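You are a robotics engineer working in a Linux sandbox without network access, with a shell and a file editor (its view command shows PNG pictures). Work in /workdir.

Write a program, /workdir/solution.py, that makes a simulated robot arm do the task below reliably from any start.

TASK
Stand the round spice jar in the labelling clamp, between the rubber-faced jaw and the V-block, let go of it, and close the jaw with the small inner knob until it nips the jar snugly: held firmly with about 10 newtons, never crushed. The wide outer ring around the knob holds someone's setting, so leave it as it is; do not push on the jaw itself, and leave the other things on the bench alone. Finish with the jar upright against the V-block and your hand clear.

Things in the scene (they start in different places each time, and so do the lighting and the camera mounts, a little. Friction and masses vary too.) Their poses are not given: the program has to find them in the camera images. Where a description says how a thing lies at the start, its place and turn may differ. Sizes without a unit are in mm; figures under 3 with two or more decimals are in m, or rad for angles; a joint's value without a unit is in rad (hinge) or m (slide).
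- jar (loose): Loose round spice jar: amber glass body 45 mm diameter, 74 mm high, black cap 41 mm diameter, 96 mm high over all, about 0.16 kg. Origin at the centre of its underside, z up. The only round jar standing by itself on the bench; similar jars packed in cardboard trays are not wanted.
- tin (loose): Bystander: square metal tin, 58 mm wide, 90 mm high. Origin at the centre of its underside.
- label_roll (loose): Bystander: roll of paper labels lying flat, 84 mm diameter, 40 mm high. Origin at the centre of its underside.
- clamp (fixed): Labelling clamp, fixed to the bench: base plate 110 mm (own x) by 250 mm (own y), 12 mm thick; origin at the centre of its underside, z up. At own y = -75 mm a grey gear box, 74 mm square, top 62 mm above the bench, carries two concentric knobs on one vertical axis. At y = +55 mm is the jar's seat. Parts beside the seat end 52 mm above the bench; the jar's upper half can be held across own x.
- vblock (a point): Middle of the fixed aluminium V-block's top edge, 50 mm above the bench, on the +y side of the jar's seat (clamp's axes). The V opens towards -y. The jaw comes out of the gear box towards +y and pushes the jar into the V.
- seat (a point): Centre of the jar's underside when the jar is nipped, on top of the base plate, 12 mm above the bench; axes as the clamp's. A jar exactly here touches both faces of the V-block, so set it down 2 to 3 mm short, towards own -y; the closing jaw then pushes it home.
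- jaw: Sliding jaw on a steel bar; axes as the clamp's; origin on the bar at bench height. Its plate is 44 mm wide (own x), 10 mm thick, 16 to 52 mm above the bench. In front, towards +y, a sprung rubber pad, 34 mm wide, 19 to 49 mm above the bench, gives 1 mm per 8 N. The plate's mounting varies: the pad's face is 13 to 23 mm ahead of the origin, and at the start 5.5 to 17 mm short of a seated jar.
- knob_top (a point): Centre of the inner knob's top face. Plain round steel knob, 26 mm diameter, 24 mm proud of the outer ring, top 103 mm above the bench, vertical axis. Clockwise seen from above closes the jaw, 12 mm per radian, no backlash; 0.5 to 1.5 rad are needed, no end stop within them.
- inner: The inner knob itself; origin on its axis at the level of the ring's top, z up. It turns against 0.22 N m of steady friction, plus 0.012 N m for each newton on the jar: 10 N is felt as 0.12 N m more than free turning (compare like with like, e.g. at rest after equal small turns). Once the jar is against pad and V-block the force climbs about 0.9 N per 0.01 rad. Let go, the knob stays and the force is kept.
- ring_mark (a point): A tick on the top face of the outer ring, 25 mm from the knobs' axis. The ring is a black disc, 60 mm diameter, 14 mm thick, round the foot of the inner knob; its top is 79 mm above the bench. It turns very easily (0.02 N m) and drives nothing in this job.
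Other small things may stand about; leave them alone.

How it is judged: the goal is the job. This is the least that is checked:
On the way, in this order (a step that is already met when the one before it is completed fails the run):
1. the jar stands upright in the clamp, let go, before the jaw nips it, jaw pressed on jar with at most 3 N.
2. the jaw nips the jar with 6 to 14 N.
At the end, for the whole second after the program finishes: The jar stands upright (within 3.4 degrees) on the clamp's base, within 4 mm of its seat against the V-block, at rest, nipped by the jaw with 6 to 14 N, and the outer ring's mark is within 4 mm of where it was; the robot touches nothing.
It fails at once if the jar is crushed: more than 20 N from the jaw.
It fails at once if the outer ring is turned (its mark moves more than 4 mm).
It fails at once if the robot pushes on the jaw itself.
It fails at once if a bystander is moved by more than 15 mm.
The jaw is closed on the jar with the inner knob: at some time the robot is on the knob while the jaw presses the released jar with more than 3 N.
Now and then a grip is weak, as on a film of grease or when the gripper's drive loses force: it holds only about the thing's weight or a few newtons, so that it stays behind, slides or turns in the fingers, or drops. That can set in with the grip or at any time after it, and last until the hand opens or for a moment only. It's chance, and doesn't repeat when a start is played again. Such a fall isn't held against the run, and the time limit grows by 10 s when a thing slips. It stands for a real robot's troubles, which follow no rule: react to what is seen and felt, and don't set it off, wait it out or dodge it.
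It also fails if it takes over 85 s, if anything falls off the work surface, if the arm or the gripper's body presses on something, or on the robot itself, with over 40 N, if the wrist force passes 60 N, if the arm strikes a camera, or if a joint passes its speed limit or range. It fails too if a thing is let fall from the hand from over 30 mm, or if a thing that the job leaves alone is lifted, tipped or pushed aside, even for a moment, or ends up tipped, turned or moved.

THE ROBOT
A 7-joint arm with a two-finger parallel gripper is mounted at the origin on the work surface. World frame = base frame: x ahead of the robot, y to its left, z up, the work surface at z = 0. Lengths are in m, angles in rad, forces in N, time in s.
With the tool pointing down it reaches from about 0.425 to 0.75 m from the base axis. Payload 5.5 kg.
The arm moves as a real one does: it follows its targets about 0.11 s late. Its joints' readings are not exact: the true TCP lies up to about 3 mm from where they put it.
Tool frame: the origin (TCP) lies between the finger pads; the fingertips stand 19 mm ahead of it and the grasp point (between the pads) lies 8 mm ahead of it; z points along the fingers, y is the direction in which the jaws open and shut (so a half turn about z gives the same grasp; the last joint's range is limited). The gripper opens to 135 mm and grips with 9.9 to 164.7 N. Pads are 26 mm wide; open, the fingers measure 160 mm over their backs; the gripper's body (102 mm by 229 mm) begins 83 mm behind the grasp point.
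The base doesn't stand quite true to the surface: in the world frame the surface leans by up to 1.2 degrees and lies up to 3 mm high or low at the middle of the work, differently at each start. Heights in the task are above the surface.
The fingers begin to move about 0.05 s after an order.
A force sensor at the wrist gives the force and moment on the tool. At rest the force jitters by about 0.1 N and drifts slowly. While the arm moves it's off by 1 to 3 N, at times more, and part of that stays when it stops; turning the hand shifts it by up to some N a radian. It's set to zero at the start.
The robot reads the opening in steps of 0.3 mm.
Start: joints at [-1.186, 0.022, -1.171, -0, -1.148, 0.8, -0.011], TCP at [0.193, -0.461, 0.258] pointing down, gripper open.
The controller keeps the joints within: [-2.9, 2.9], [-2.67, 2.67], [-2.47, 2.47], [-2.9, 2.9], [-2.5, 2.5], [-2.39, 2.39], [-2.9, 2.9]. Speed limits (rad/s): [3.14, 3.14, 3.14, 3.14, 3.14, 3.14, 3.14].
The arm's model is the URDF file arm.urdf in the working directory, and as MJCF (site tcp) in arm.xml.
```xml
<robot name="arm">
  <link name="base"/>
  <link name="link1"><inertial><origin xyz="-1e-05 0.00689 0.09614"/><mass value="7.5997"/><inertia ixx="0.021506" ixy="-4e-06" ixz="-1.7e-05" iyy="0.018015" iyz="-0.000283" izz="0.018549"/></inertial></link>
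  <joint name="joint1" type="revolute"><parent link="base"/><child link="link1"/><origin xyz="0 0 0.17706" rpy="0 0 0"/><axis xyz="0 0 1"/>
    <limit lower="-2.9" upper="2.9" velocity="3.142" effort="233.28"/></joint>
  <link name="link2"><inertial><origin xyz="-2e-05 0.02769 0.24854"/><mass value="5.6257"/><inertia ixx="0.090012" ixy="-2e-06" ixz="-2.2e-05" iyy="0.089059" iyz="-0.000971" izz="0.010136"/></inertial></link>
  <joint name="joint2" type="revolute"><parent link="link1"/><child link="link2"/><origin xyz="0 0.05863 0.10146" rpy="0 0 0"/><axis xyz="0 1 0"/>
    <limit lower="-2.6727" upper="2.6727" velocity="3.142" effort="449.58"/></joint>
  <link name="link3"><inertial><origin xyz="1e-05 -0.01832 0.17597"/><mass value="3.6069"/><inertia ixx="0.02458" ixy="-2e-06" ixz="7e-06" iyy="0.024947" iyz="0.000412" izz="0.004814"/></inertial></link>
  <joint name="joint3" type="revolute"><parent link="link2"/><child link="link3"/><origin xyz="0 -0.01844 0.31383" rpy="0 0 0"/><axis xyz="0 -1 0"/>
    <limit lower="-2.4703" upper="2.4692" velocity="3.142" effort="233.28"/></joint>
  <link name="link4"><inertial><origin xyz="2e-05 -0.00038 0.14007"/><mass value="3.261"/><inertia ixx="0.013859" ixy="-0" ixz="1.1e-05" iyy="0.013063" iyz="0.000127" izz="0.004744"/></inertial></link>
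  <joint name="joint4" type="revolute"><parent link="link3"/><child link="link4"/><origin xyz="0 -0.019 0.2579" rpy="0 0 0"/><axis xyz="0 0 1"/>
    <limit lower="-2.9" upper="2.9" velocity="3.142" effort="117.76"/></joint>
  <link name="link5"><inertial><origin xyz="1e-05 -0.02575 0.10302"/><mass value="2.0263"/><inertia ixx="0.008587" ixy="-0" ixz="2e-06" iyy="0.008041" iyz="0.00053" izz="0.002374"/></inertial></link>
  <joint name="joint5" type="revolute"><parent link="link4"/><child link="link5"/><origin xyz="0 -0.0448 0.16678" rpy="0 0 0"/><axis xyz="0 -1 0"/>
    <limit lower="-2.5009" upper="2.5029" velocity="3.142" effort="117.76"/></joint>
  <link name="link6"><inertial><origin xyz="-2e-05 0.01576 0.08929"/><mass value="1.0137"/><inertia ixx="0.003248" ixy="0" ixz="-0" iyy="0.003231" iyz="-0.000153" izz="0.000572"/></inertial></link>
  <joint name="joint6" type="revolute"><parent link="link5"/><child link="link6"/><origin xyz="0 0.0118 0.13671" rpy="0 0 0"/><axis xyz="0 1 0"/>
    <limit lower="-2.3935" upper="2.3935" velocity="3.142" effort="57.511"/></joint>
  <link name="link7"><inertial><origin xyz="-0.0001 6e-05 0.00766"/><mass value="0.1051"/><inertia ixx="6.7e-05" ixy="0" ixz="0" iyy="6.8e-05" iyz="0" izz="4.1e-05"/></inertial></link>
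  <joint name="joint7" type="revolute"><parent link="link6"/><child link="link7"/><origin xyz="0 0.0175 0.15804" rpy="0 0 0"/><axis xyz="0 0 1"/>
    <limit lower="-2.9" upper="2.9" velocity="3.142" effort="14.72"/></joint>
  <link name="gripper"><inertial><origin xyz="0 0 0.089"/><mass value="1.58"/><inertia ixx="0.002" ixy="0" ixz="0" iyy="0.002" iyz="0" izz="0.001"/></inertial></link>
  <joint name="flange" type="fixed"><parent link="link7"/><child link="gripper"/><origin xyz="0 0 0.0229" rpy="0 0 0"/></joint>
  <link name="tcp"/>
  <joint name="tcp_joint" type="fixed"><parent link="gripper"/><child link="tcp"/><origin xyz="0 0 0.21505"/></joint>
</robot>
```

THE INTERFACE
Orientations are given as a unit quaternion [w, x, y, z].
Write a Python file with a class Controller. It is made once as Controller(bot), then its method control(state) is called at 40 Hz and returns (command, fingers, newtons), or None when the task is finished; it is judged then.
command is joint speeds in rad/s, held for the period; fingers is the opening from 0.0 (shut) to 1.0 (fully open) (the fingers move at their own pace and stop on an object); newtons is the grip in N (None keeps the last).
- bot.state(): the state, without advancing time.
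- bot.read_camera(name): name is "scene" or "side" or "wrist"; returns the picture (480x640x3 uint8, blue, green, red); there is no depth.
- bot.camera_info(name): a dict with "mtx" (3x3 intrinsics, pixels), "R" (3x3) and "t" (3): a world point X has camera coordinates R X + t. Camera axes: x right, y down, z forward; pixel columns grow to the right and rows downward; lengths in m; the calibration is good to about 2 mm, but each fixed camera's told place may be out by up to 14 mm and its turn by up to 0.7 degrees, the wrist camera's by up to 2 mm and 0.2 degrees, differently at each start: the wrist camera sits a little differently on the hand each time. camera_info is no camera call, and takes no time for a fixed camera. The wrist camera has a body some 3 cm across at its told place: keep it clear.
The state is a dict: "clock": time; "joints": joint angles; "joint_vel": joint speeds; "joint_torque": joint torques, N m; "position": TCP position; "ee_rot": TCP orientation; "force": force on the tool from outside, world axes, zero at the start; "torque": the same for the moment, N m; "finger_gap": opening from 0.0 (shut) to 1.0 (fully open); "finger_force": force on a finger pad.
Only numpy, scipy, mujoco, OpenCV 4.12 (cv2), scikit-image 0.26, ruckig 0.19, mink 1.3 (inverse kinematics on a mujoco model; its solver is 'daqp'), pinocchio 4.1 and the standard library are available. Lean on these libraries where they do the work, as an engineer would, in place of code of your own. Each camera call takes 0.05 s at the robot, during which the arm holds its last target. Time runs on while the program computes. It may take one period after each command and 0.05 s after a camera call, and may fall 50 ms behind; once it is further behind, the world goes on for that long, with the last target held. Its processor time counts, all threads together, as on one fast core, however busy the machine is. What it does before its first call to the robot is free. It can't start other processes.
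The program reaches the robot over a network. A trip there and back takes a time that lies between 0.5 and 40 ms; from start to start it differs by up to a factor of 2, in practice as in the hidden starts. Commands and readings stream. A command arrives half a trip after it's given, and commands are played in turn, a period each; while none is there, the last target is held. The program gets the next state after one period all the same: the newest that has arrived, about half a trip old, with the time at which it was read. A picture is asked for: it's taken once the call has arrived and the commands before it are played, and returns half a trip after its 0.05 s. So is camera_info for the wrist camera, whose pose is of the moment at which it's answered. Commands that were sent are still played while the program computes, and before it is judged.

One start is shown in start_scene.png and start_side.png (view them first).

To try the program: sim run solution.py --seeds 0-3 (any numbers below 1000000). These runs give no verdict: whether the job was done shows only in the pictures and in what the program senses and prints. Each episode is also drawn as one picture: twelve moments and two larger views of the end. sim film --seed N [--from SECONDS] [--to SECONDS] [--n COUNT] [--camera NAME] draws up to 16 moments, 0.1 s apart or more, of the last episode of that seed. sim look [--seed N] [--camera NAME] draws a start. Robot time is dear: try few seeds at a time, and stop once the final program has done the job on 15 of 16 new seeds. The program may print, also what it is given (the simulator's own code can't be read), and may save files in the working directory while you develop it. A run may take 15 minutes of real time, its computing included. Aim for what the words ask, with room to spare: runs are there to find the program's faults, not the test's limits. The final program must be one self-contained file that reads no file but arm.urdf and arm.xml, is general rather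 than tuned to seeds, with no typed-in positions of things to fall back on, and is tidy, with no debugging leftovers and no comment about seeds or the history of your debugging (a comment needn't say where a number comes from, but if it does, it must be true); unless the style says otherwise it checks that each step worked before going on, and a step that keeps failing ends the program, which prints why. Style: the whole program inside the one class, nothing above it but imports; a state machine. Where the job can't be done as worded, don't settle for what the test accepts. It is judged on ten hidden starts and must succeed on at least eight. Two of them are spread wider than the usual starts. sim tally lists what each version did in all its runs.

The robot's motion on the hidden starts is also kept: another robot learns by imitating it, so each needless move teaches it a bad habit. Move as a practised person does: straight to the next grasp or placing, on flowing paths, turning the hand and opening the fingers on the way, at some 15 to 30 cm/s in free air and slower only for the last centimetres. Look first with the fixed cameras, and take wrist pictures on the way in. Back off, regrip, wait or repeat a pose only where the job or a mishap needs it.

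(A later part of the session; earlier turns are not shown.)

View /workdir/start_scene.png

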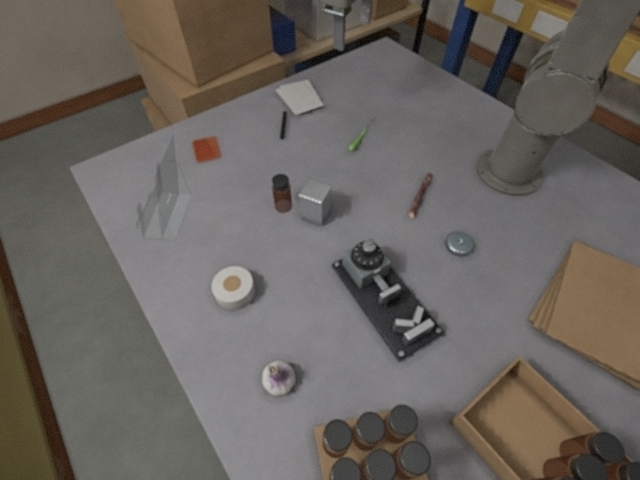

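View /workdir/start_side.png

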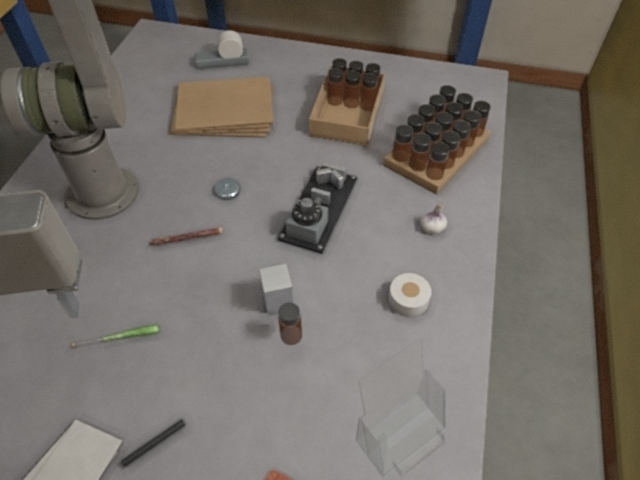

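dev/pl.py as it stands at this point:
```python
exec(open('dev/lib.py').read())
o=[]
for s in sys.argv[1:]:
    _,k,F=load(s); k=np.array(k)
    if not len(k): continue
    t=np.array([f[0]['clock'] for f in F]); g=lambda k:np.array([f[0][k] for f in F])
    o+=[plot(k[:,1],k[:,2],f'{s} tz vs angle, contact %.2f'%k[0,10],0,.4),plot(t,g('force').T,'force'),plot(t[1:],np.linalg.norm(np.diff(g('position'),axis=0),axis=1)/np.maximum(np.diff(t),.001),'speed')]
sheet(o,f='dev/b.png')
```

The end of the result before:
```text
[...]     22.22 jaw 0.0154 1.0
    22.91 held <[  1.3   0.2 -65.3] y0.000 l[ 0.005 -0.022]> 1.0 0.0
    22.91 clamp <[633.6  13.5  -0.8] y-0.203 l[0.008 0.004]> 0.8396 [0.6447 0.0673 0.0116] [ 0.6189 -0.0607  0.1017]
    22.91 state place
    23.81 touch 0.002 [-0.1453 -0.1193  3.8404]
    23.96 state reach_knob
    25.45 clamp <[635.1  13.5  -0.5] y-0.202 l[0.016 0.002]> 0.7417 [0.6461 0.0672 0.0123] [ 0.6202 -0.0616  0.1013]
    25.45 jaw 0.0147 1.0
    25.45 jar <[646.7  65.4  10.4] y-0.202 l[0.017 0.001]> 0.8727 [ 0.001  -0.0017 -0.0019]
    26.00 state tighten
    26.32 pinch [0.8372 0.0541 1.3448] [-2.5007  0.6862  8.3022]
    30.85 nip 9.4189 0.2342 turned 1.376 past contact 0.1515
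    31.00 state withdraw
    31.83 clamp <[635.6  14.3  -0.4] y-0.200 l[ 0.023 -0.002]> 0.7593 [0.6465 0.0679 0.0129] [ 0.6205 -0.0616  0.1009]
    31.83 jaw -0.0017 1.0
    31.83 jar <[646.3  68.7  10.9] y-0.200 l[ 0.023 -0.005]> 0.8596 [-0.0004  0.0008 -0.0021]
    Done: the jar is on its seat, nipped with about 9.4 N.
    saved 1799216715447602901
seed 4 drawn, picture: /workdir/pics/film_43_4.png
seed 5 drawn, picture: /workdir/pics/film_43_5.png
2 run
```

```bash
cd /workdir; python3 dev/pl.py 4 5; python3 - <<'E'
exec(open('dev/lib.py').read())
N,k,F=load(4); n=N[-3:]; v=view(n[0])
m=[x for x in N if abs(x[1]-28.33)<.02]
cv2.imwrite('dev/a.png',np.hstack([draw(v,n[0][7]+n[1][7]+n[2][7],k=4)[:1150,800:1600],draw(view(m[0]),m[0][7]+m[1][7]+m[2][7],k=4)[100:1250,1000:2200]]))
f=np.array([np.linalg.norm(x[0]['force']) for x in F]); i=f.argmax()
for x in F[i-24:i+24:3]: print(x[0]['clock'],x[0]['position']*1e3,x[1][:3]*1e3,x[0]['force'],round(x[0]['finger_gap']*135,1),round(x[0]['finger_force']))
E
```

View /workdir/dev/b.png

View /workdir/dev/a.png

View /workdir/pics/film_43_4.png

```text
33.0333 [501.409  37.688 103.743] [499.646  37.632 104.432] [-22.164   2.469  47.745] 25.3 50
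33.1083 [501.385  37.696 103.737] [499.646  37.632 104.432] [-22.576   2.787  48.12 ] 25.3 50
33.1833 [501.393  37.696 103.742] [499.646  37.632 104.432] [-22.854   3.868  48.375] 25.3 50
33.2583 [501.375  37.712 103.741] [499.646  37.632 104.432] [-23.05    3.85   48.785] 25.3 50
33.3333 [501.346  37.727 103.727] [499.646  37.632 104.432] [-23.216   4.684  48.958] 25.3 50
33.4083 [501.353  37.735 103.75 ] [499.646  37.632 104.432] [-23.525   5.387  48.675] 25.3 50
33.4833 [501.34   37.745 103.733] [499.646  37.632 104.432] [-24.381   5.784  48.886] 25.3 50
33.5583 [501.32   37.815 103.727] [499.646  37.632 104.432] [-23.999   1.46   49.171] 25.3 50
33.6333 [501.298  37.826 103.731] [499.646  37.632 104.432] [-24.264   1.606  49.498] 25.3 50
33.7083 [501.272  37.832 103.727] [499.646  37.632 104.432] [-21.256   1.819  49.304] 25.3 50
33.7833 [501.303  37.837 103.757] [499.663  37.641 104.415] [-21.357   2.095  49.441] 25.3 50
33.8583 [501.421  37.884 103.574] [500.376  38.034 103.681] [-11.      5.828   8.411] 26.2 3
33.9333 [500.661  37.753 102.427] [500.885  38.299 103.129] [-0.369  0.664 -0.152] 36.5 0
34.0083 [500.593  37.751 102.351] [501.195  38.182 104.976] [ 0.825  0.278 -0.007] 42.5 0
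34.0833 [500.599  37.767 102.353] [502.619  38.064 111.073] [0.451 0.646 0.016] 43.7 0
34.1583 [501.442  37.809 103.22 ] [503.259  37.953 121.621] [-1.217  0.191 -3.027] 44.0 0
```

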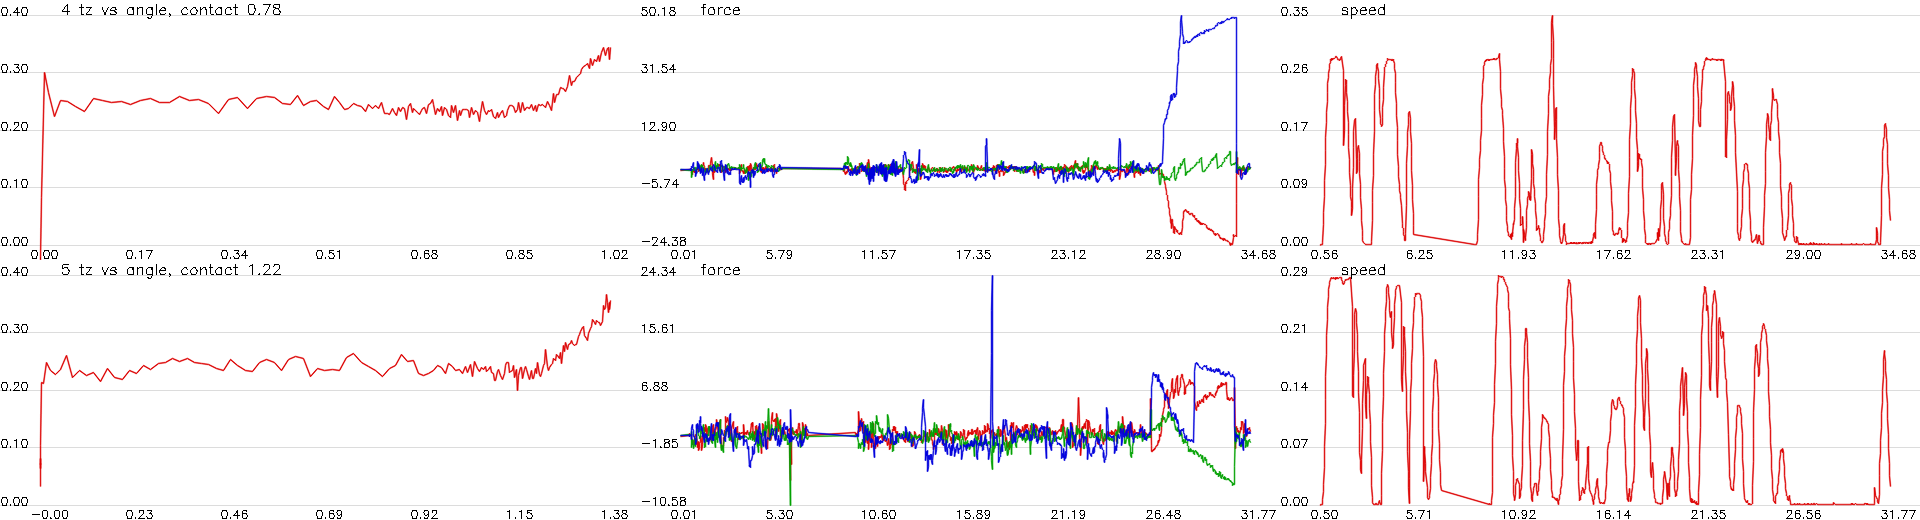

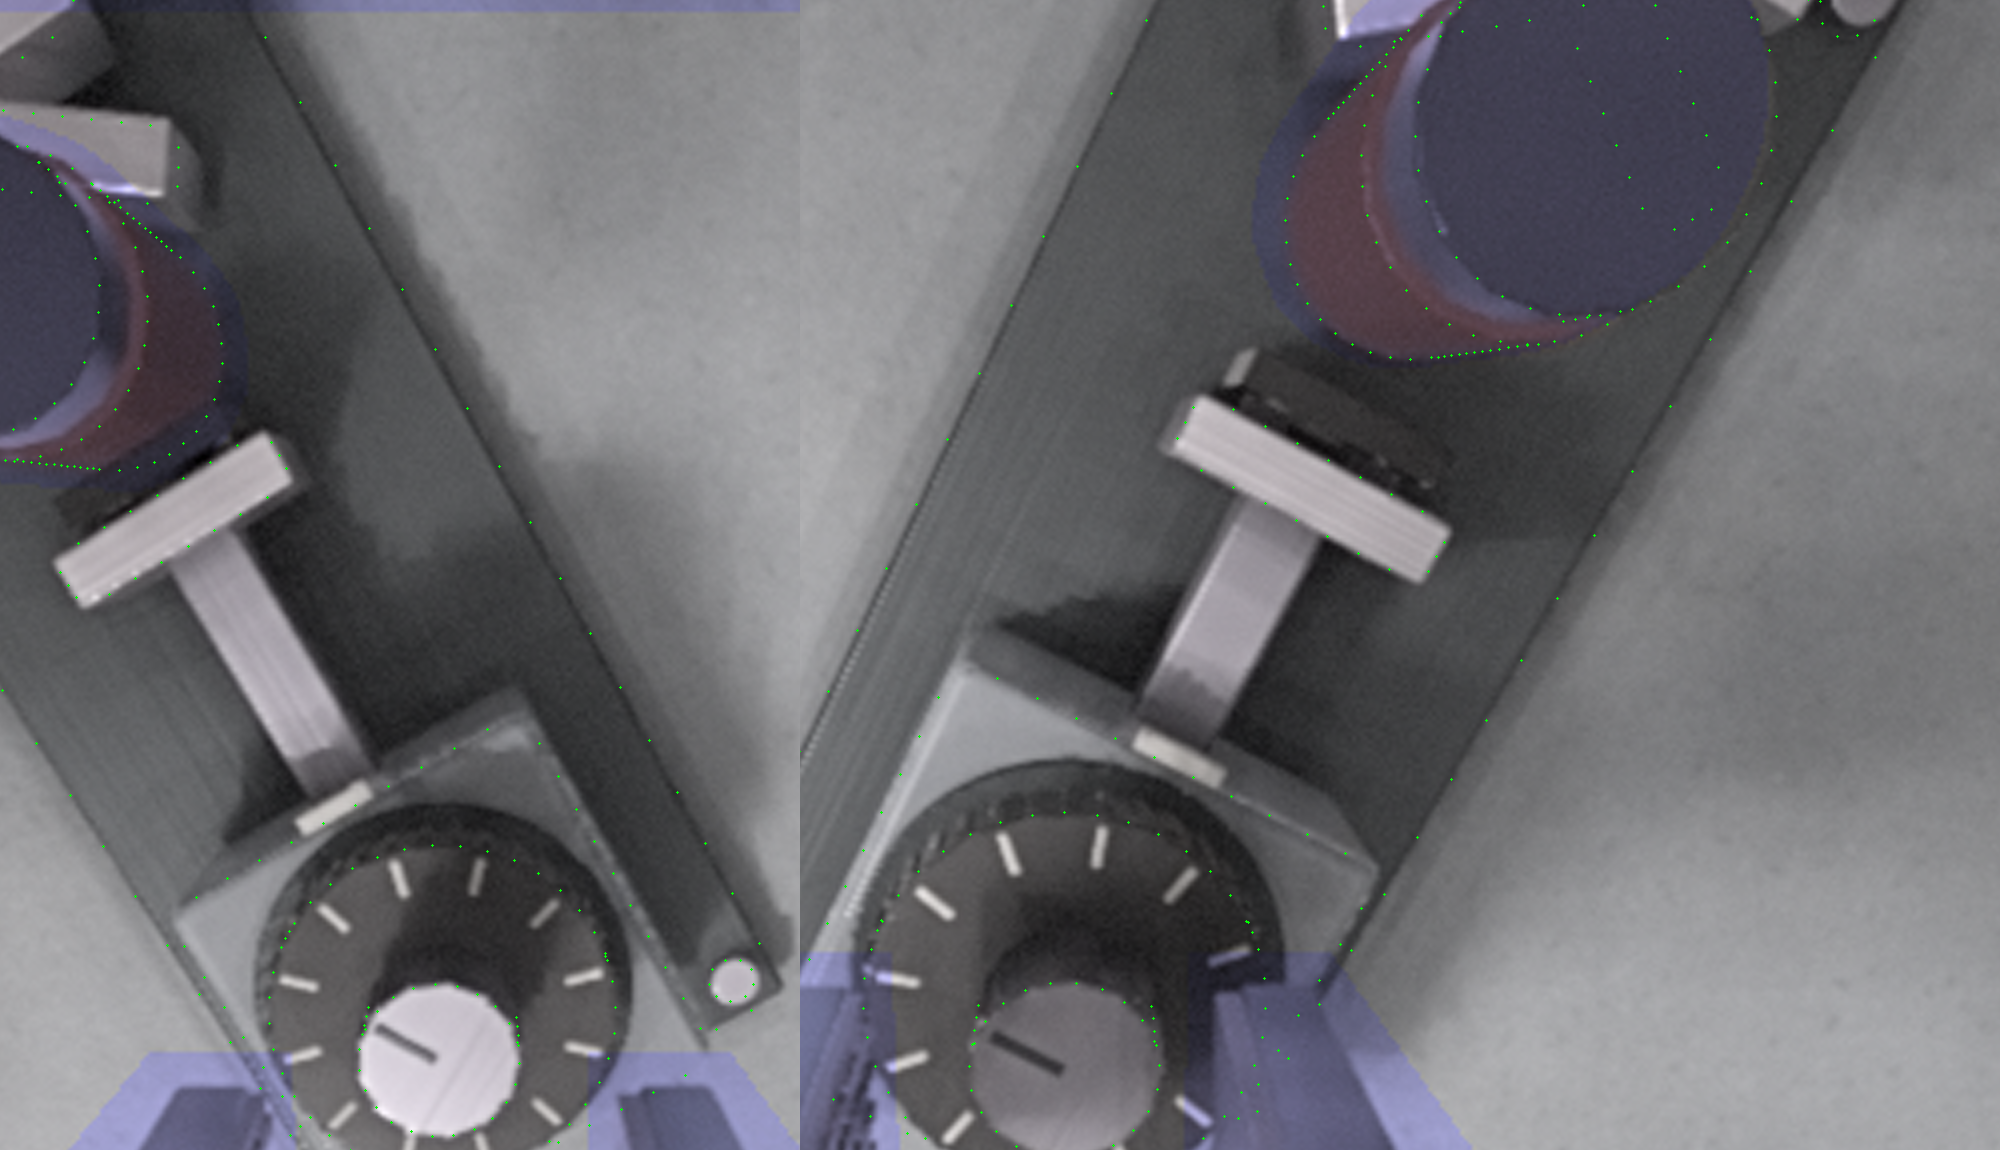

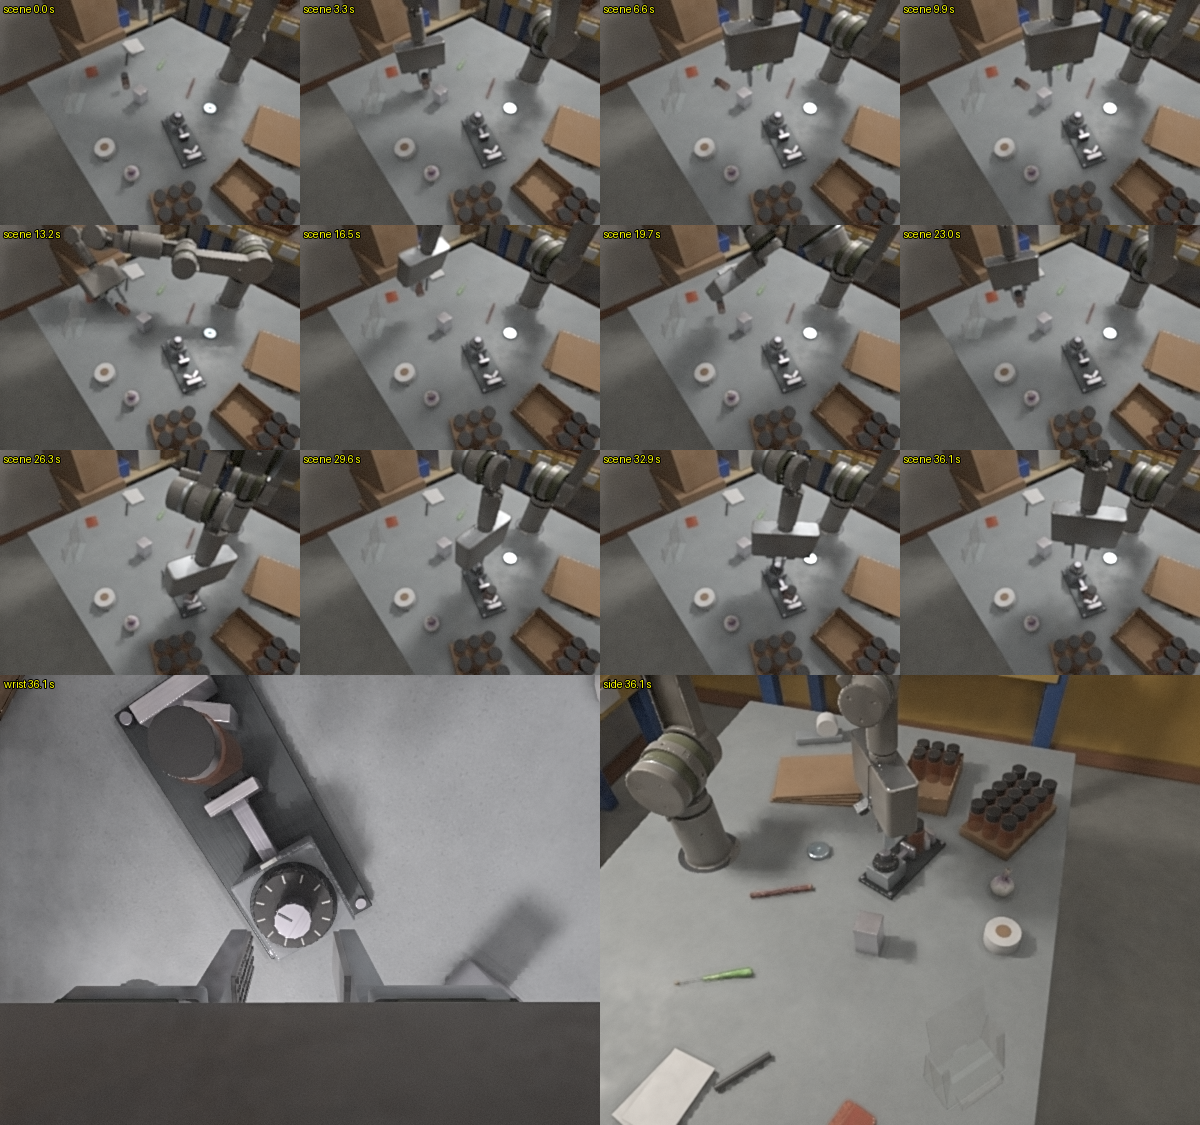

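```bash
cd /workdir; python3 - <<'E'
exec(open('dev/lib.py').read())
np.set_printoptions(precision=1,linewidth=200)
for s in (4,3,2):
    N,k,F=load(s); c=Controller(Bot(s)); t0=k[0][0]; R=[]
    for f in F:
        c.step_arm(c.arm,c.goal_pose(f[1]),.025)
        if t0-.9<f[0]['clock']<t0+4.9: R.append((f[0],c.arm.q.copy()))
    b=R[30]; print(s,np.round(b[1]*100))
    for st,q in R[:48:3]+R[48::10]: print('%.2f'%(st['clock']-t0),'cmd',(q-b[1])[:6]*1e3,'q',(st['joints']-b[1])[:6]*1e3,'tau',(st['joint_torque']-b[0]['joint_torque'])[:6],'F',st['force'])
E
```

```text
4 [   6.    5. -147.    0. -108.   56.  151.]
-0.85 cmd [  5.9 -19.   28.1  -2.6 -17.7  22.9] q [  8.5 -20.   36.   -3.5 -19.2  32.6] tau [ -0.2 -60.8  -0.6 -15.   -8.5  -0.5] F [-0.  -0.5  0.6]
-0.78 cmd [  1.8 -12.4  30.6  -0.7 -14.8  24.3] q [  8.1 -20.2  34.5  -3.5 -19.2  30. ] tau [ -1.2 -54.5   0.4 -14.2  -7.    0. ] F [0.5 0.6 0.6]
-0.70 cmd [  0.   -5.5  27.   -0.  -10.9  21. ] q [  5.9 -20.2  33.8  -3.5 -19.2  28.5] tau [ -1.1  -7.    0.1 -11.2  -2.2  -0.1] F [-0.1  0.3 -0.3]
-0.62 cmd [-0.  -2.9 17.1  0.  -7.3 12.7] q [  2.7 -18.1  33.   -3.5 -18.3  26.9] tau [ 0.6  6.4 -4.3 -8.7  1.5 -0.7] F [-0.6  0.4  1.5]
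-0.55 cmd [-0.  -1.   7.2  0.  -3.7  4.5] q [  1.  -13.1  26.4  -3.5 -13.4  20.9] tau [ 0.4  1.8 -2.1 -6.8  0.1 -0.4] F [ 0.2 -0.1  1.7]
-0.48 cmd [-0.   0.2  1.5  0.  -1.5 -0.2] q [ 0.3 -8.6 16.4 -3.5 -8.6 12.3] tau [ 0.1  0.1 -0.1 -5.1  0.1 -0.1] F [ 0.7 -0.5  0.3]
-0.40 cmd [-0.   0.3  0.4  0.  -0.9 -0.8] q [ 0.1 -4.9  7.4 -3.5 -4.8  4.9] tau [ 0.  -2.   2.  -3.4 -0.   0.1] F [ 0.4  0.6 -1.1]
-0.33 cmd [-0.   0.2  0.3  0.  -0.6 -0.5] q [ 0.1 -2.7  2.6 -3.5 -2.6  1.1] tau [-0.  -1.9  1.9 -1.7 -0.   0.1] F [ 0.3  0.3 -0.4]
-0.25 cmd [-0.   0.1  0.2  0.  -0.4 -0.3] q [ 0.  -1.7  1.2 -3.5 -1.5  0.2] tau [-0.1 -0.6  0.6  0.1 -0.  -0. ] F [-0.4  0.5  0.2]
-0.18 cmd [-0.   0.1  0.1  0.  -0.2 -0.2] q [ 0.  -1.2  1.  -3.5 -0.9 -0. ] tau [-0.1 -0.1  0.1  1.8 -0.  -0. ] F [0.1 0.7 0.3]
-0.10 cmd [0. 0. 0. 0. 0. 0.] q [-0.  -1.   0.9 -2.4 -0.5 -0. ] tau [0. 0. 0. 0. 0. 0.] F [0.4 0.9 0.3]
-0.03 cmd [ 0.  -0.1 -0.1 -0.   0.2  0.1] q [-0.1 -0.9  0.9 -1.8 -0.  -0.3] tau [ 0.1  1.2 -0.5  1.2 -0.2  0.4] F [-1.6 -4.8  1.3]
0.05 cmd [-0.9  0.7  1.1 -0.   0.6  1. ] q [-0.1 -0.9  0.9 -1.8  0.  -0.3] tau [0.9 3.3 0.5 1.7 0.2 0.7] F [-1.2 -4.8  1.2]
0.12 cmd [-0.9  0.6  1.  -0.   0.7  1.1] q [-0.6 -0.9  0.9 -1.3  0.  -0.3] tau [1.  7.2 3.  0.7 0.9 1.3] F [-1.2 -2.5  2.1]
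0.20 cmd [-0.9  0.6  1.  -0.   0.8  1.2] q [-1.  -0.7  0.9 -0.9  0.  -0.3] tau [1.1 3.2 3.4 1.2 1.5 1.7] F [-1.6 -2.5 10.1]
0.27 cmd [-0.9  0.5  1.2 -0.   0.8  1.5] q [-1.1 -0.6  0.9 -0.9  0.  -0.3] tau [0.8 6.1 3.3 1.4 1.8 1.9] F [-3.1 -2.3 15.5]
0.35 cmd [-0.9  0.4  1.5 -0.   0.8  1.9] q [-1.1 -0.6  0.9 -0.9 -0.1 -0.2] tau [0.8 5.5 3.9 1.4 1.8 2.1] F [-5.5 -3.3 16.3]
0.60 cmd [-0.9 -0.7  1.8 -0.   0.3  2.7] q [-1.1 -0.6  0.9 -0.9 -0.3  0.1] tau [0.9 0.6 7.  1.4 1.3 3.1] F [-14.3  -2.8  21.6]
0.85 cmd [-0.8 -2.9 -0.4 -0.  -0.5  2. ] q [-1.1 -0.6  0.9 -0.8 -0.5  0.6] tau [  1.2 -12.3   1.    1.4   0.2   2.5] F [-20.2   0.5  24.7]
1.10 cmd [-0.7 -5.8 -3.2 -0.  -1.6  0.9] q [-1.1 -0.7  0.6 -0.5 -0.5  1. ] tau [  1.6 -30.1  -6.5   0.9  -1.5   1.4] F [-20.7  -0.8  35. ]
1.35 cmd [-0.5 -8.4 -5.7 -0.  -2.6  0.1] q [-1.1 -1.2 -0.1 -0.5 -0.3  1. ] tau [  2.1 -41.4 -11.6   0.9  -3.4   0.6] F [-18.7   2.1  44.8]
1.60 cmd [-0.5 -8.4 -5.8 -0.  -2.5  0.2] q [-1.1 -2.1 -1.  -0.3 -0.2  0.8] tau [  2.1 -42.5 -12.3   0.4  -3.7   0.4] F [-13.3  -1.6  41.9]
1.85 cmd [-0.5 -8.4 -5.8 -0.  -2.4  0.2] q [-1.1 -2.2 -1.  -0.2 -0.2  0.9] tau [  2.1 -42.3 -12.2   0.4  -3.6   0.5] F [-14.5   0.4  41.7]
2.10 cmd [-0.5 -8.4 -5.8 -0.  -2.3  0.3] q [-1.1 -2.2 -1.1 -0.2 -0.3  0.9] tau [  2.1 -42.  -12.1   0.4  -3.5   0.5] F [-15.6   0.9  43.1]
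2.35 cmd [-0.5 -8.5 -5.9 -0.  -2.3  0.3] q [-1.1 -2.3 -1.1 -0.2 -0.3  0.9] tau [  2.1 -41.8 -12.    0.4  -3.4   0.6] F [-17.1   2.5  43.7]
2.60 cmd [-0.5 -8.5 -5.9 -0.  -2.3  0.3] q [-1.1 -2.3 -1.2  0.  -0.3  1. ] tau [  2.1 -41.6 -11.9  -0.1  -3.3   0.6] F [-17.6  -0.6  44.2]
2.85 cmd [-0.5 -8.5 -5.9 -0.  -2.2  0.3] q [-1.1 -2.4 -1.3  0.1 -0.4  1. ] tau [  2.1 -41.3 -11.8  -0.1  -3.3   0.6] F [-18.7   0.6  45.4]
3.10 cmd [-0.5 -8.5 -5.9 -0.  -2.2  0.4] q [-1.1 -2.4 -1.3  0.1 -0.4  1. ] tau [  2.1 -41.1 -11.7  -0.1  -3.3   0.6] F [-19.4   2.6  45.3]
3.35 cmd [-0.5 -8.5 -5.9 -0.  -2.2  0.4] q [-1.  -2.5 -1.4  0.2 -0.4  1.1] tau [  2.1 -40.9 -11.5  -0.1  -3.3   0.6] F [-20.7   3.9  46.4]
3.60 cmd [-0.5 -8.5 -5.9 -0.  -2.2  0.4] q [-1.1 -2.5 -1.4  0.4 -0.4  1.1] tau [  2.1 -40.7 -11.4  -0.6  -3.3   0.6] F [-21.5   1.   47.6]
3.85 cmd [-0.5 -8.5 -5.9 -0.  -2.2  0.4] q [-1.1 -2.5 -1.4  0.4 -0.5  1.1] tau [  2.1 -40.5 -11.3  -0.6  -3.3   0.6] F [-22.3   2.5  47.7]
4.10 cmd [-0.5 -8.5 -5.9 -0.  -2.2  0.4] q [-1.1 -2.6 -1.5  0.5 -0.5  1.1] tau [  2.1 -40.3 -11.2  -0.6  -3.3   0.6] F [-23.    4.5  48.8]
4.35 cmd [-0.5 -8.5 -5.9 -0.  -2.2  0.4] q [-1.1 -2.6 -1.5  0.7 -0.5  1.2] tau [  2.1 -40.2 -11.1  -1.1  -3.2   0.6] F [-24.    1.5  49.2]
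4.60 cmd [-0.4 -8.1 -5.8 -0.  -2.   0.3] q [-1.1 -2.6 -1.5  0.7 -0.7  1.1] tau [  2.1 -40.2 -11.1  -1.1  -2.8   0.6] F [-21.4   2.3  49.4]
4.85 cmd [ 0.1 -3.1  7.8  0.  -1.6  9.3] q [-1.1 -2.4 -4.1  0.7 -0.1  0.2] tau [  7.6 -26.7   7.4  -1.7  -0.2   1.4] F [0.4 0.7 0.2]
3 [  11.    8. -144.    1. -105.   55.  131.]
-0.88 cmd [  3.3  -5.7  42.   -2.2 -15.2  36.7] q [  7.1  -8.2  53.1  -4.4 -20.6  48.3] tau [  0.6 -35.8  -0.2   1.1   0.4  -0.2] F [-0.2 -0.6  0. ]
-0.80 cmd [  0.7  -6.7  38.7  -0.3 -13.7  32.9] q [  6.1  -8.2  50.2  -4.3 -19.8  44.6] tau [ -0.4 -37.5  -0.6   1.7   0.6  -0.2] F [ 0.1 -0.9  0.4]
-0.72 cmd [ -0.   -6.1  31.    0.  -11.2  25.8] q [  4.1  -8.2  46.4  -2.2 -17.5  40.4] tau [ -0.3 -40.   -1.4   0.2   0.3  -0.3] F [-0.4  0.5 -0.1]
-0.65 cmd [-0.  -4.2 20.7  0.  -7.9 17. ] q [  2.   -8.2  40.2  -0.4 -14.8  34.2] tau [  0.4 -32.1  -2.2  -0.4   0.3  -0.3] F [ 0.1 -0.6  0.3]
-0.57 cmd [-0.  -2.1 10.5  0.  -4.5  8.1] q [  0.9  -8.2  30.9  -0.1 -11.5  25.8] tau [  0.2 -15.7  -1.4   0.    0.3  -0.3] F [-0.5  0.3 -0.1]
-0.50 cmd [-0.  -0.3  2.8  0.  -1.7  1.5] q [ 0.5 -8.2 20.2 -0.1 -7.8 16.5] tau [ 0.1  4.6 -0.5  0.   0.3 -0.2] F [-0.2 -0.  -0.3]
-0.42 cmd [-0.   0.2  0.4  0.  -0.7 -0.5] q [ 0.3 -6.7 10.4 -0.1 -4.3  7.9] tau [ 0.   0.3  0.6  0.  -0.   0.1] F [-0.1 -0.6  0.1]
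-0.35 cmd [-0.   0.1  0.2  0.  -0.4 -0.4] q [ 0.1 -4.4  3.8 -0.  -1.9  2.5] tau [ 0.1 -1.8  2.   0.  -0.   0.2] F [-0.1  0.4 -1.6]
-0.28 cmd [-0.   0.1  0.1  0.  -0.3 -0.2] q [ 0.  -3.   1.3 -0.1 -0.9  0.6] tau [ 0.  -0.9  1.   0.   0.1  0.1] F [-0.1  0.1 -1.1]
-0.20 cmd [-0.   0.   0.1  0.  -0.1 -0.1] q [-0.  -2.1  0.8 -0.1 -0.4  0.1] tau [ 0.  -0.2  0.2  0.   0.  -0. ] F [ 0.1 -0.1 -0.5]
-0.12 cmd [0. 0. 0. 0. 0. 0.] q [-0.  -1.6  0.8 -0.1 -0.2  0.1] tau [0. 0. 0. 0. 0. 0.] F [ 0.3 -0.6 -0.5]
-0.05 cmd [ 0.  -0.  -0.1 -0.   0.1  0.1] q [-0.1 -1.3  0.7 -0.2 -0.3  0.4] tau [-0.   1.3 -0.2 -0.   0.2  0. ] F [-9.9 -5.2  4.6]
0.03 cmd [-0.3 -0.2  1.8  0.  -0.3  1.8] q [-0.1 -1.3  0.6 -0.2 -0.4  0.5] tau [ 0.   2.   0.2 -0.   0.5  0.1] F [-12.8  -6.4  13.3]
0.10 cmd [-0.3 -0.8  1.7  0.  -0.5  2. ] q [-0.2 -1.3  0.6 -0.1 -0.4  0.5] tau [1.3 0.5 5.9 0.  0.1 1.1] F [-13.4  -3.3  13.4]
0.18 cmd [-0.2 -1.3  1.5  0.  -0.7  2.1] q [-0.3 -1.3  0.6 -0.1 -0.4  0.5] tau [ 0.  -3.1  6.   0.  -0.3  1.5] F [-13.4  -1.8  13.8]
0.25 cmd [-0.2 -1.9  1.3  0.  -0.9  2.3] q [-0.3 -1.3  0.6 -0.1 -0.4  0.4] tau [ 0.2 -6.7  5.4  0.  -0.7  1.7] F [-13.6  -2.7  13.2]
0.33 cmd [-0.2 -2.4  1.2  0.  -1.2  2.4] q [-0.3 -1.3  0.6 -0.1 -0.4  0.5] tau [  0.3 -10.3   4.8   0.   -1.1   1.8] F [-13.5  -2.2  13.8]
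0.58 cmd [-0.  -4.3  0.6  0.  -2.1  2.8] q [-0.3 -1.3  0.6 -0.1 -0.4  0.5] tau [  0.7 -22.4   2.9   0.   -2.5   2.2] F [-14.4  -2.3  14.3]
0.83 cmd [ 0.1 -6.4 -0.1  0.  -3.1  3.2] q [-0.3 -1.3  0.6 -0.1 -0.4  0.5] tau [  1.1 -35.5   0.8   0.   -4.2   2.6] F [-15.2  -1.3  14.7]
1.08 cmd [ 0.2 -8.6 -0.8  0.  -4.2  3.6] q [-0.3 -1.3  0.6 -0.1 -0.6  0.5] tau [  1.7 -50.2  -1.8   0.   -5.6   2.9] F [-13.6  -1.2  14.6]
1.33 cmd [  0.3 -10.3  -0.9   0.   -5.2   4.2] q [-0.3 -1.3  0.6 -0.1 -0.8  0.4] tau [  2.  -61.9  -2.9   0.   -6.9   3.3] F [-10.5  -0.7  14.6]
1.58 cmd [  0.4 -10.9  -0.9  -0.   -5.5   4.5] q [-0.3 -2.1 -0.1 -0.  -0.7  0.2] tau [  2.2 -61.5   0.1   0.   -8.    3.7] F [-4.5  0.4  4.1]
1.83 cmd [  0.4 -10.6  -1.5  -0.   -5.1   4. ] q [-0.3 -4.8 -2.3 -0.  -0.3 -0.3] tau [  3.8 -78.3   8.8  -0.  -13.4   6.3] F [ 12.7   0.9 -31.8]
2.08 cmd [ 0.2 -8.2 -2.7 -0.  -3.3  2.1] q [-0.3 -5.  -2.7 -0.1 -0.1 -0.4] tau [  3.4 -66.6   4.4  -0.  -11.1   4.9] F [ 15.8   1.3 -26. ]
2.33 cmd [ 0.1 -6.1 -3.2  0.  -1.9  1. ] q [-0.3 -5.1 -2.9 -0.1 -0.2 -0.7] tau [  3.  -51.9   2.9  -0.   -8.3   4.1] F [ 12.3   1.7 -19.3]
2.58 cmd [ 0.  -4.4 -3.3  0.  -0.8  0.3] q [-0.3 -5.1 -2.9 -0.  -0.3 -0.9] tau [  2.6 -41.    2.3  -0.   -6.4   4. ] F [ 11.3   1.9 -17.1]
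2.83 cmd [-0.  -3.5 -3.7  0.  -0.1 -0.4] q [-0.3 -5.1 -3.  -0.  -0.3 -1. ] tau [  2.4 -33.4   1.4  -0.   -4.9   3.2] F [  8.8   1.5 -14.7]
3.08 cmd [-0.1 -2.7 -4.1  0.   0.5 -1. ] q [-0.3 -5.1 -3.  -0.  -0.3 -1. ] tau [  2.3 -28.4   0.1  -0.   -3.9   2.7] F [  8.9   1.8 -14.4]
3.33 cmd [-0.1 -1.8 -4.5  0.   1.1 -1.6] q [-0.3 -5.1 -3.1 -0.  -0.4 -1.3] tau [  2.1 -23.1  -0.   -0.   -2.9   2.9] F [ 6.4  1.8 -6.6]
3.58 cmd [-0.1 -1.8 -4.5  0.   1.1 -1.6] q [-0.3 -5.1 -3.2 -0.  -0.4 -1.3] tau [  2.1 -21.7  -0.7  -0.   -2.5   2.3] F [ 5.2  2.2 -4.9]
3.83 cmd [-0.1 -1.8 -4.5  0.   1.1 -1.6] q [-0.3 -5.1 -3.2 -0.  -0.4 -1.3] tau [  2.1 -21.7  -0.7  -0.   -2.5   2.3] F [ 5.3  2.3 -5. ]
4.08 cmd [-0.1 -1.8 -4.5  0.   1.1 -1.6] q [-0.3 -5.1 -3.2 -0.  -0.4 -1.3] tau [  2.1 -21.7  -0.7  -0.   -2.5   2.3] F [ 5.2  2.3 -5.1]
4.33 cmd [-0.1 -1.8 -4.5  0.   1.1 -1.6] q [-0.3 -5.1 -3.2 -0.  -0.4 -1.3] tau [  2.1 -21.7  -0.7  -0.   -2.5   2.4] F [ 4.5  2.8 -5.1]
4.58 cmd [-0.1 -1.8 -4.4  0.   1.1 -1.5] q [-0.3 -5.1 -3.2 -0.  -0.4 -1.3] tau [  2.1 -21.7  -0.7  -0.   -2.5   2.3] F [ 4.6  2.7 -4.8]
4.83 cmd [-0.8 -4.   1.7  0.  -1.5  4.1] q [-0.3 -5.1 -3.2 -0.1 -0.5 -1.2] tau [  0.9 -12.4  16.7  -0.   -2.2   5.5] F [ 0.1 -0.5 -0.6]
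2 [   1.   -1. -152.    1. -110.   53.  114.]
-0.88 cmd [  8.4  -6.1  38.7  -7.8 -16.1  31.5] q [  7.   -6.6  47.1  -8.3 -17.8  41.4] tau [ -0.8 -61.8  -0.1   1.7  -8.2   0.2] F [-0.1 -0.4 -0.2]
-0.75 cmd [  6.4  -5.7  36.8  -6.  -14.5  29.4] q [  7.   -6.8  46.2  -8.3 -17.8  41. ] tau [  0.  -60.9  -0.7   2.   -6.8  -0.8] F [-0.3 -0.4  0.3]
-0.68 cmd [  2.   -4.7  29.2  -1.9 -11.4  22.5] q [  6.8  -6.8  43.9  -7.9 -17.7  37.2] tau [ -2.5 -57.8  -1.9   2.6  -3.6  -0.2] F [ 0.5 -0.6  0.1]
-0.60 cmd [ 0.  -3.  18.5 -0.  -7.8 13.7] q [  4.3  -6.8  38.6  -4.8 -17.6  31.5] tau [ -1.6 -49.3  -2.6   1.7   1.5  -0.5] F [-0.5 -0.6  0.4]
-0.53 cmd [-0.  -1.1  8.2  0.  -4.1  5.2] q [  1.4  -6.8  29.1  -1.3 -14.2  23.3] tau [ -0.3 -35.2  -1.5   0.4   0.6  -0.4] F [ 0.4 -1.1  1. ]
-0.45 cmd [-0.   0.1  1.8  0.  -1.6  0.1] q [ 0.1 -6.8 18.1  0.2 -9.2 13.8] tau [ -0.7 -17.3  -0.4   0.5   0.   -0.1] F [ 0.3 -0.   0.7]
-0.38 cmd [-0.   0.3  0.4  0.  -0.9 -0.8] q [-0.2 -6.8  8.5  0.2 -5.2  5.8] tau [-0.9 -1.1  1.4  0.6 -0.1  0.2] F [ 0.4 -0.8 -0.7]
-0.30 cmd [-0.   0.2  0.3  0.  -0.6 -0.6] q [-0.2 -6.4  3.2  0.2 -2.7  1.5] tau [-0.6  0.2  0.7  0.5 -0.2  0.2] F [-0.2 -0.7 -0.1]
-0.22 cmd [-0.   0.1  0.2  0.  -0.4 -0.3] q [-0.2 -5.   1.4  0.2 -1.5  0.3] tau [-0.3 -0.1  0.5  0.3 -0.   0. ] F [ 0.1 -0.4 -0.5]
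-0.15 cmd [-0.   0.1  0.1  0.  -0.2 -0.2] q [-0.2 -3.7  1.   0.2 -0.9  0.1] tau [-0.2  0.1  0.1  0.2  0.  -0. ] F [-0.  -0.2 -0.2]
-0.07 cmd [0. 0. 0. 0. 0. 0.] q [-0.2 -2.7  0.8  0.2 -0.5  0. ] tau [0. 0. 0. 0. 0. 0.] F [-0.1 -0.3 -0. ]
0.00 cmd [-0.4 -0.3  2.7  0.  -0.6  2.5] q [-0.5 -2.3  0.8  0.1 -0.9  0.6] tau [ 2.5  3.5 -0.6 -0.1  0.6  0.1] F [-17.2  -6.8  16. ]
0.07 cmd [-0.5 -1.5  2.3  0.  -1.1  2.7] q [-0.9 -2.3  0.7  0.1 -1.1  1.1] tau [ 2.   1.8  6.6 -0.1  0.3  0.8] F [-22.4  -7.4  24.4]
0.15 cmd [-0.6 -2.8  1.9  0.  -1.7  3. ] q [-1.  -2.3  0.7  0.1 -1.   1.2] tau [ 0.9 -5.9  7.5 -0.  -0.7  1.5] F [-20.5  -5.1  23.3]
0.22 cmd [-0.6 -3.8  1.7  0.  -2.2  3.4] q [-1.1 -2.3  0.7  0.1 -1.   1.3] tau [  0.7 -14.4   6.4  -0.1  -1.7   1.9] F [-19.3  -4.3  22.7]
0.30 cmd [-0.6 -4.8  1.6  0.  -2.7  3.7] q [-1.  -2.3  0.7  0.1 -1.   1.3] tau [  0.8 -21.4   5.7  -0.1  -2.6   2.2] F [-18.9  -4.7  22.9]
0.38 cmd [-0.6 -5.8  1.5  0.  -3.2  4.1] q [-1.  -2.3  0.7  0.2 -0.9  1.3] tau [  0.8 -27.8   5.1  -0.   -3.5   2.5] F [-18.5  -4.1  22.3]
0.62 cmd [-0.6 -8.6  1.4  0.  -4.7  5.3] q [-1.  -2.3  0.8  0.2 -1.   1.2] tau [  0.9 -46.9   4.4  -0.   -5.7   3.4] F [-12.6  -2.5  21. ]
0.88 cmd [ -0.6 -10.1   1.8   0.   -5.6   6.4] q [-1.  -2.3  0.8  0.2 -1.   1.1] tau [  0.9 -58.8   6.3  -0.   -7.7   4.5] F [-9.9 -3.6 19. ]
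1.12 cmd [ -0.6 -10.6   1.3   0.   -5.7   6.3] q [-1.  -2.6  0.7  0.2 -0.9  1. ] tau [  0.9 -60.9   4.5  -0.   -8.3   4.7] F [-5.8 -2.3  4.4]
1.38 cmd [ -0.6 -10.7   1.3   0.   -5.6   6.4] q [-1.  -2.6  0.7  0.2 -0.9  0.9] tau [  0.9 -61.5   4.1  -0.   -8.2   4.7] F [-3.6 -3.6  3.2]
1.62 cmd [ -0.6 -10.7   1.2   0.   -5.6   6.4] q [-1.  -2.6  0.7  0.1 -0.8  0.9] tau [  0.9 -61.7   4.   -0.   -8.1   4.8] F [-1.6 -4.3  0.9]
1.88 cmd [ -0.6 -10.7   1.2   0.   -5.5   6.4] q [-1.  -2.6  0.7  0.1 -0.7  0.8] tau [  1.2 -69.1   4.4  -0.1  -9.1   5.4] F [-0.7 -4.9  1.1]
2.12 cmd [ -0.6 -10.5  -0.1   0.   -5.    5.4] q [-1.  -3.7 -0.1  0.1 -0.6  0.6] tau [  1.5 -70.5   5.3  -0.2 -10.1   5.9] F [  5.6  -6.5 -17.4]
2.38 cmd [ -0.6 -10.   -1.    0.   -4.5   4.5] q [-1.  -4.  -0.4  0.1 -0.5  0.5] tau [  1.4 -67.1   1.9  -0.2  -9.2   5. ] F [  8.3  -6.1 -12.6]
2.62 cmd [-0.6 -9.2 -1.2  0.  -3.9  4.1] q [-1.  -4.  -0.5  0.1 -0.5  0.5] tau [  1.3 -62.5   0.9  -0.2  -8.2   4.5] F [  9.5  -6.8 -11.1]
2.88 cmd [-0.7 -8.3 -1.2  0.  -3.3  3.8] q [-1.  -4.  -0.5  0.1 -0.5  0.5] tau [  1.2 -57.1   0.8  -0.2  -7.3   4.3] F [ 10.1  -7.4 -11.8]
3.12 cmd [-0.8 -7.4 -1.2  0.  -2.7  3.5] q [-1.  -4.  -0.4  0.1 -0.5  0.5] tau [  0.6 -51.3   0.8  -0.2  -6.3   4. ] F [ 10.2  -7.9 -11.6]
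3.38 cmd [-1.1 -6.3 -1.1  0.  -2.1  3.2] q [-1.  -3.9 -0.4  0.1 -0.4  0.5] tau [ -0.1 -44.7   1.   -0.2  -5.2   3.8] F [ 10.6  -8.2 -12.3]
3.62 cmd [-1.3 -5.2 -1.   0.  -1.4  2.9] q [-1.3 -3.9 -0.4  0.2 -0.4  0.5] tau [  0.3 -37.4   1.4  -0.2  -4.    3.5] F [ 10.8  -3.5 -12.2]
3.88 cmd [-1.3 -4.3 -1.   0.  -0.8  2.5] q [-1.4 -3.9 -0.4  0.2 -0.2  0.6] tau [  0.3 -30.3   1.9  -0.2  -3.3   3.3] F [  7.9  -3.6 -11.7]
4.12 cmd [-1.3 -1.4  2.3  0.   0.4  4.1] q [-1.3 -4.  -0.5  0.2 -0.5  0.8] tau [ 0.6 -9.4 12.4 -0.3 -1.2  4.5] F [0.1 0.3 0.1]
4.38 cmd [ -1.5  -9.1  42.4   0.1 -13.1  38.4] q [-1.4 -4.   6.3  0.3 -0.5  6.9] tau [ -0.5 -34.7  37.7  -0.8 -10.3  10.3] F [-0.5 -0.4 -1.7]
4.62 cmd [ -1.6 -14.4 121.    0.2 -33.1 102.3] q [ -1.4  -7.7  81.2   0.2 -20.9  69.5] tau [ -0.9 -60.2  31.5  -0.9 -10.7   9.7] F [-0.4  0.2  1.7]
4.88 cmd [ -1.6 -14.  132.7   0.2 -36.5 110.2] q [ -1.4 -12.1 130.5   0.2 -34.  108.3] tau [ -1.6 -59.4  29.2  -0.9 -10.3   9.2] F [-0.4  0.4  1. ]
```

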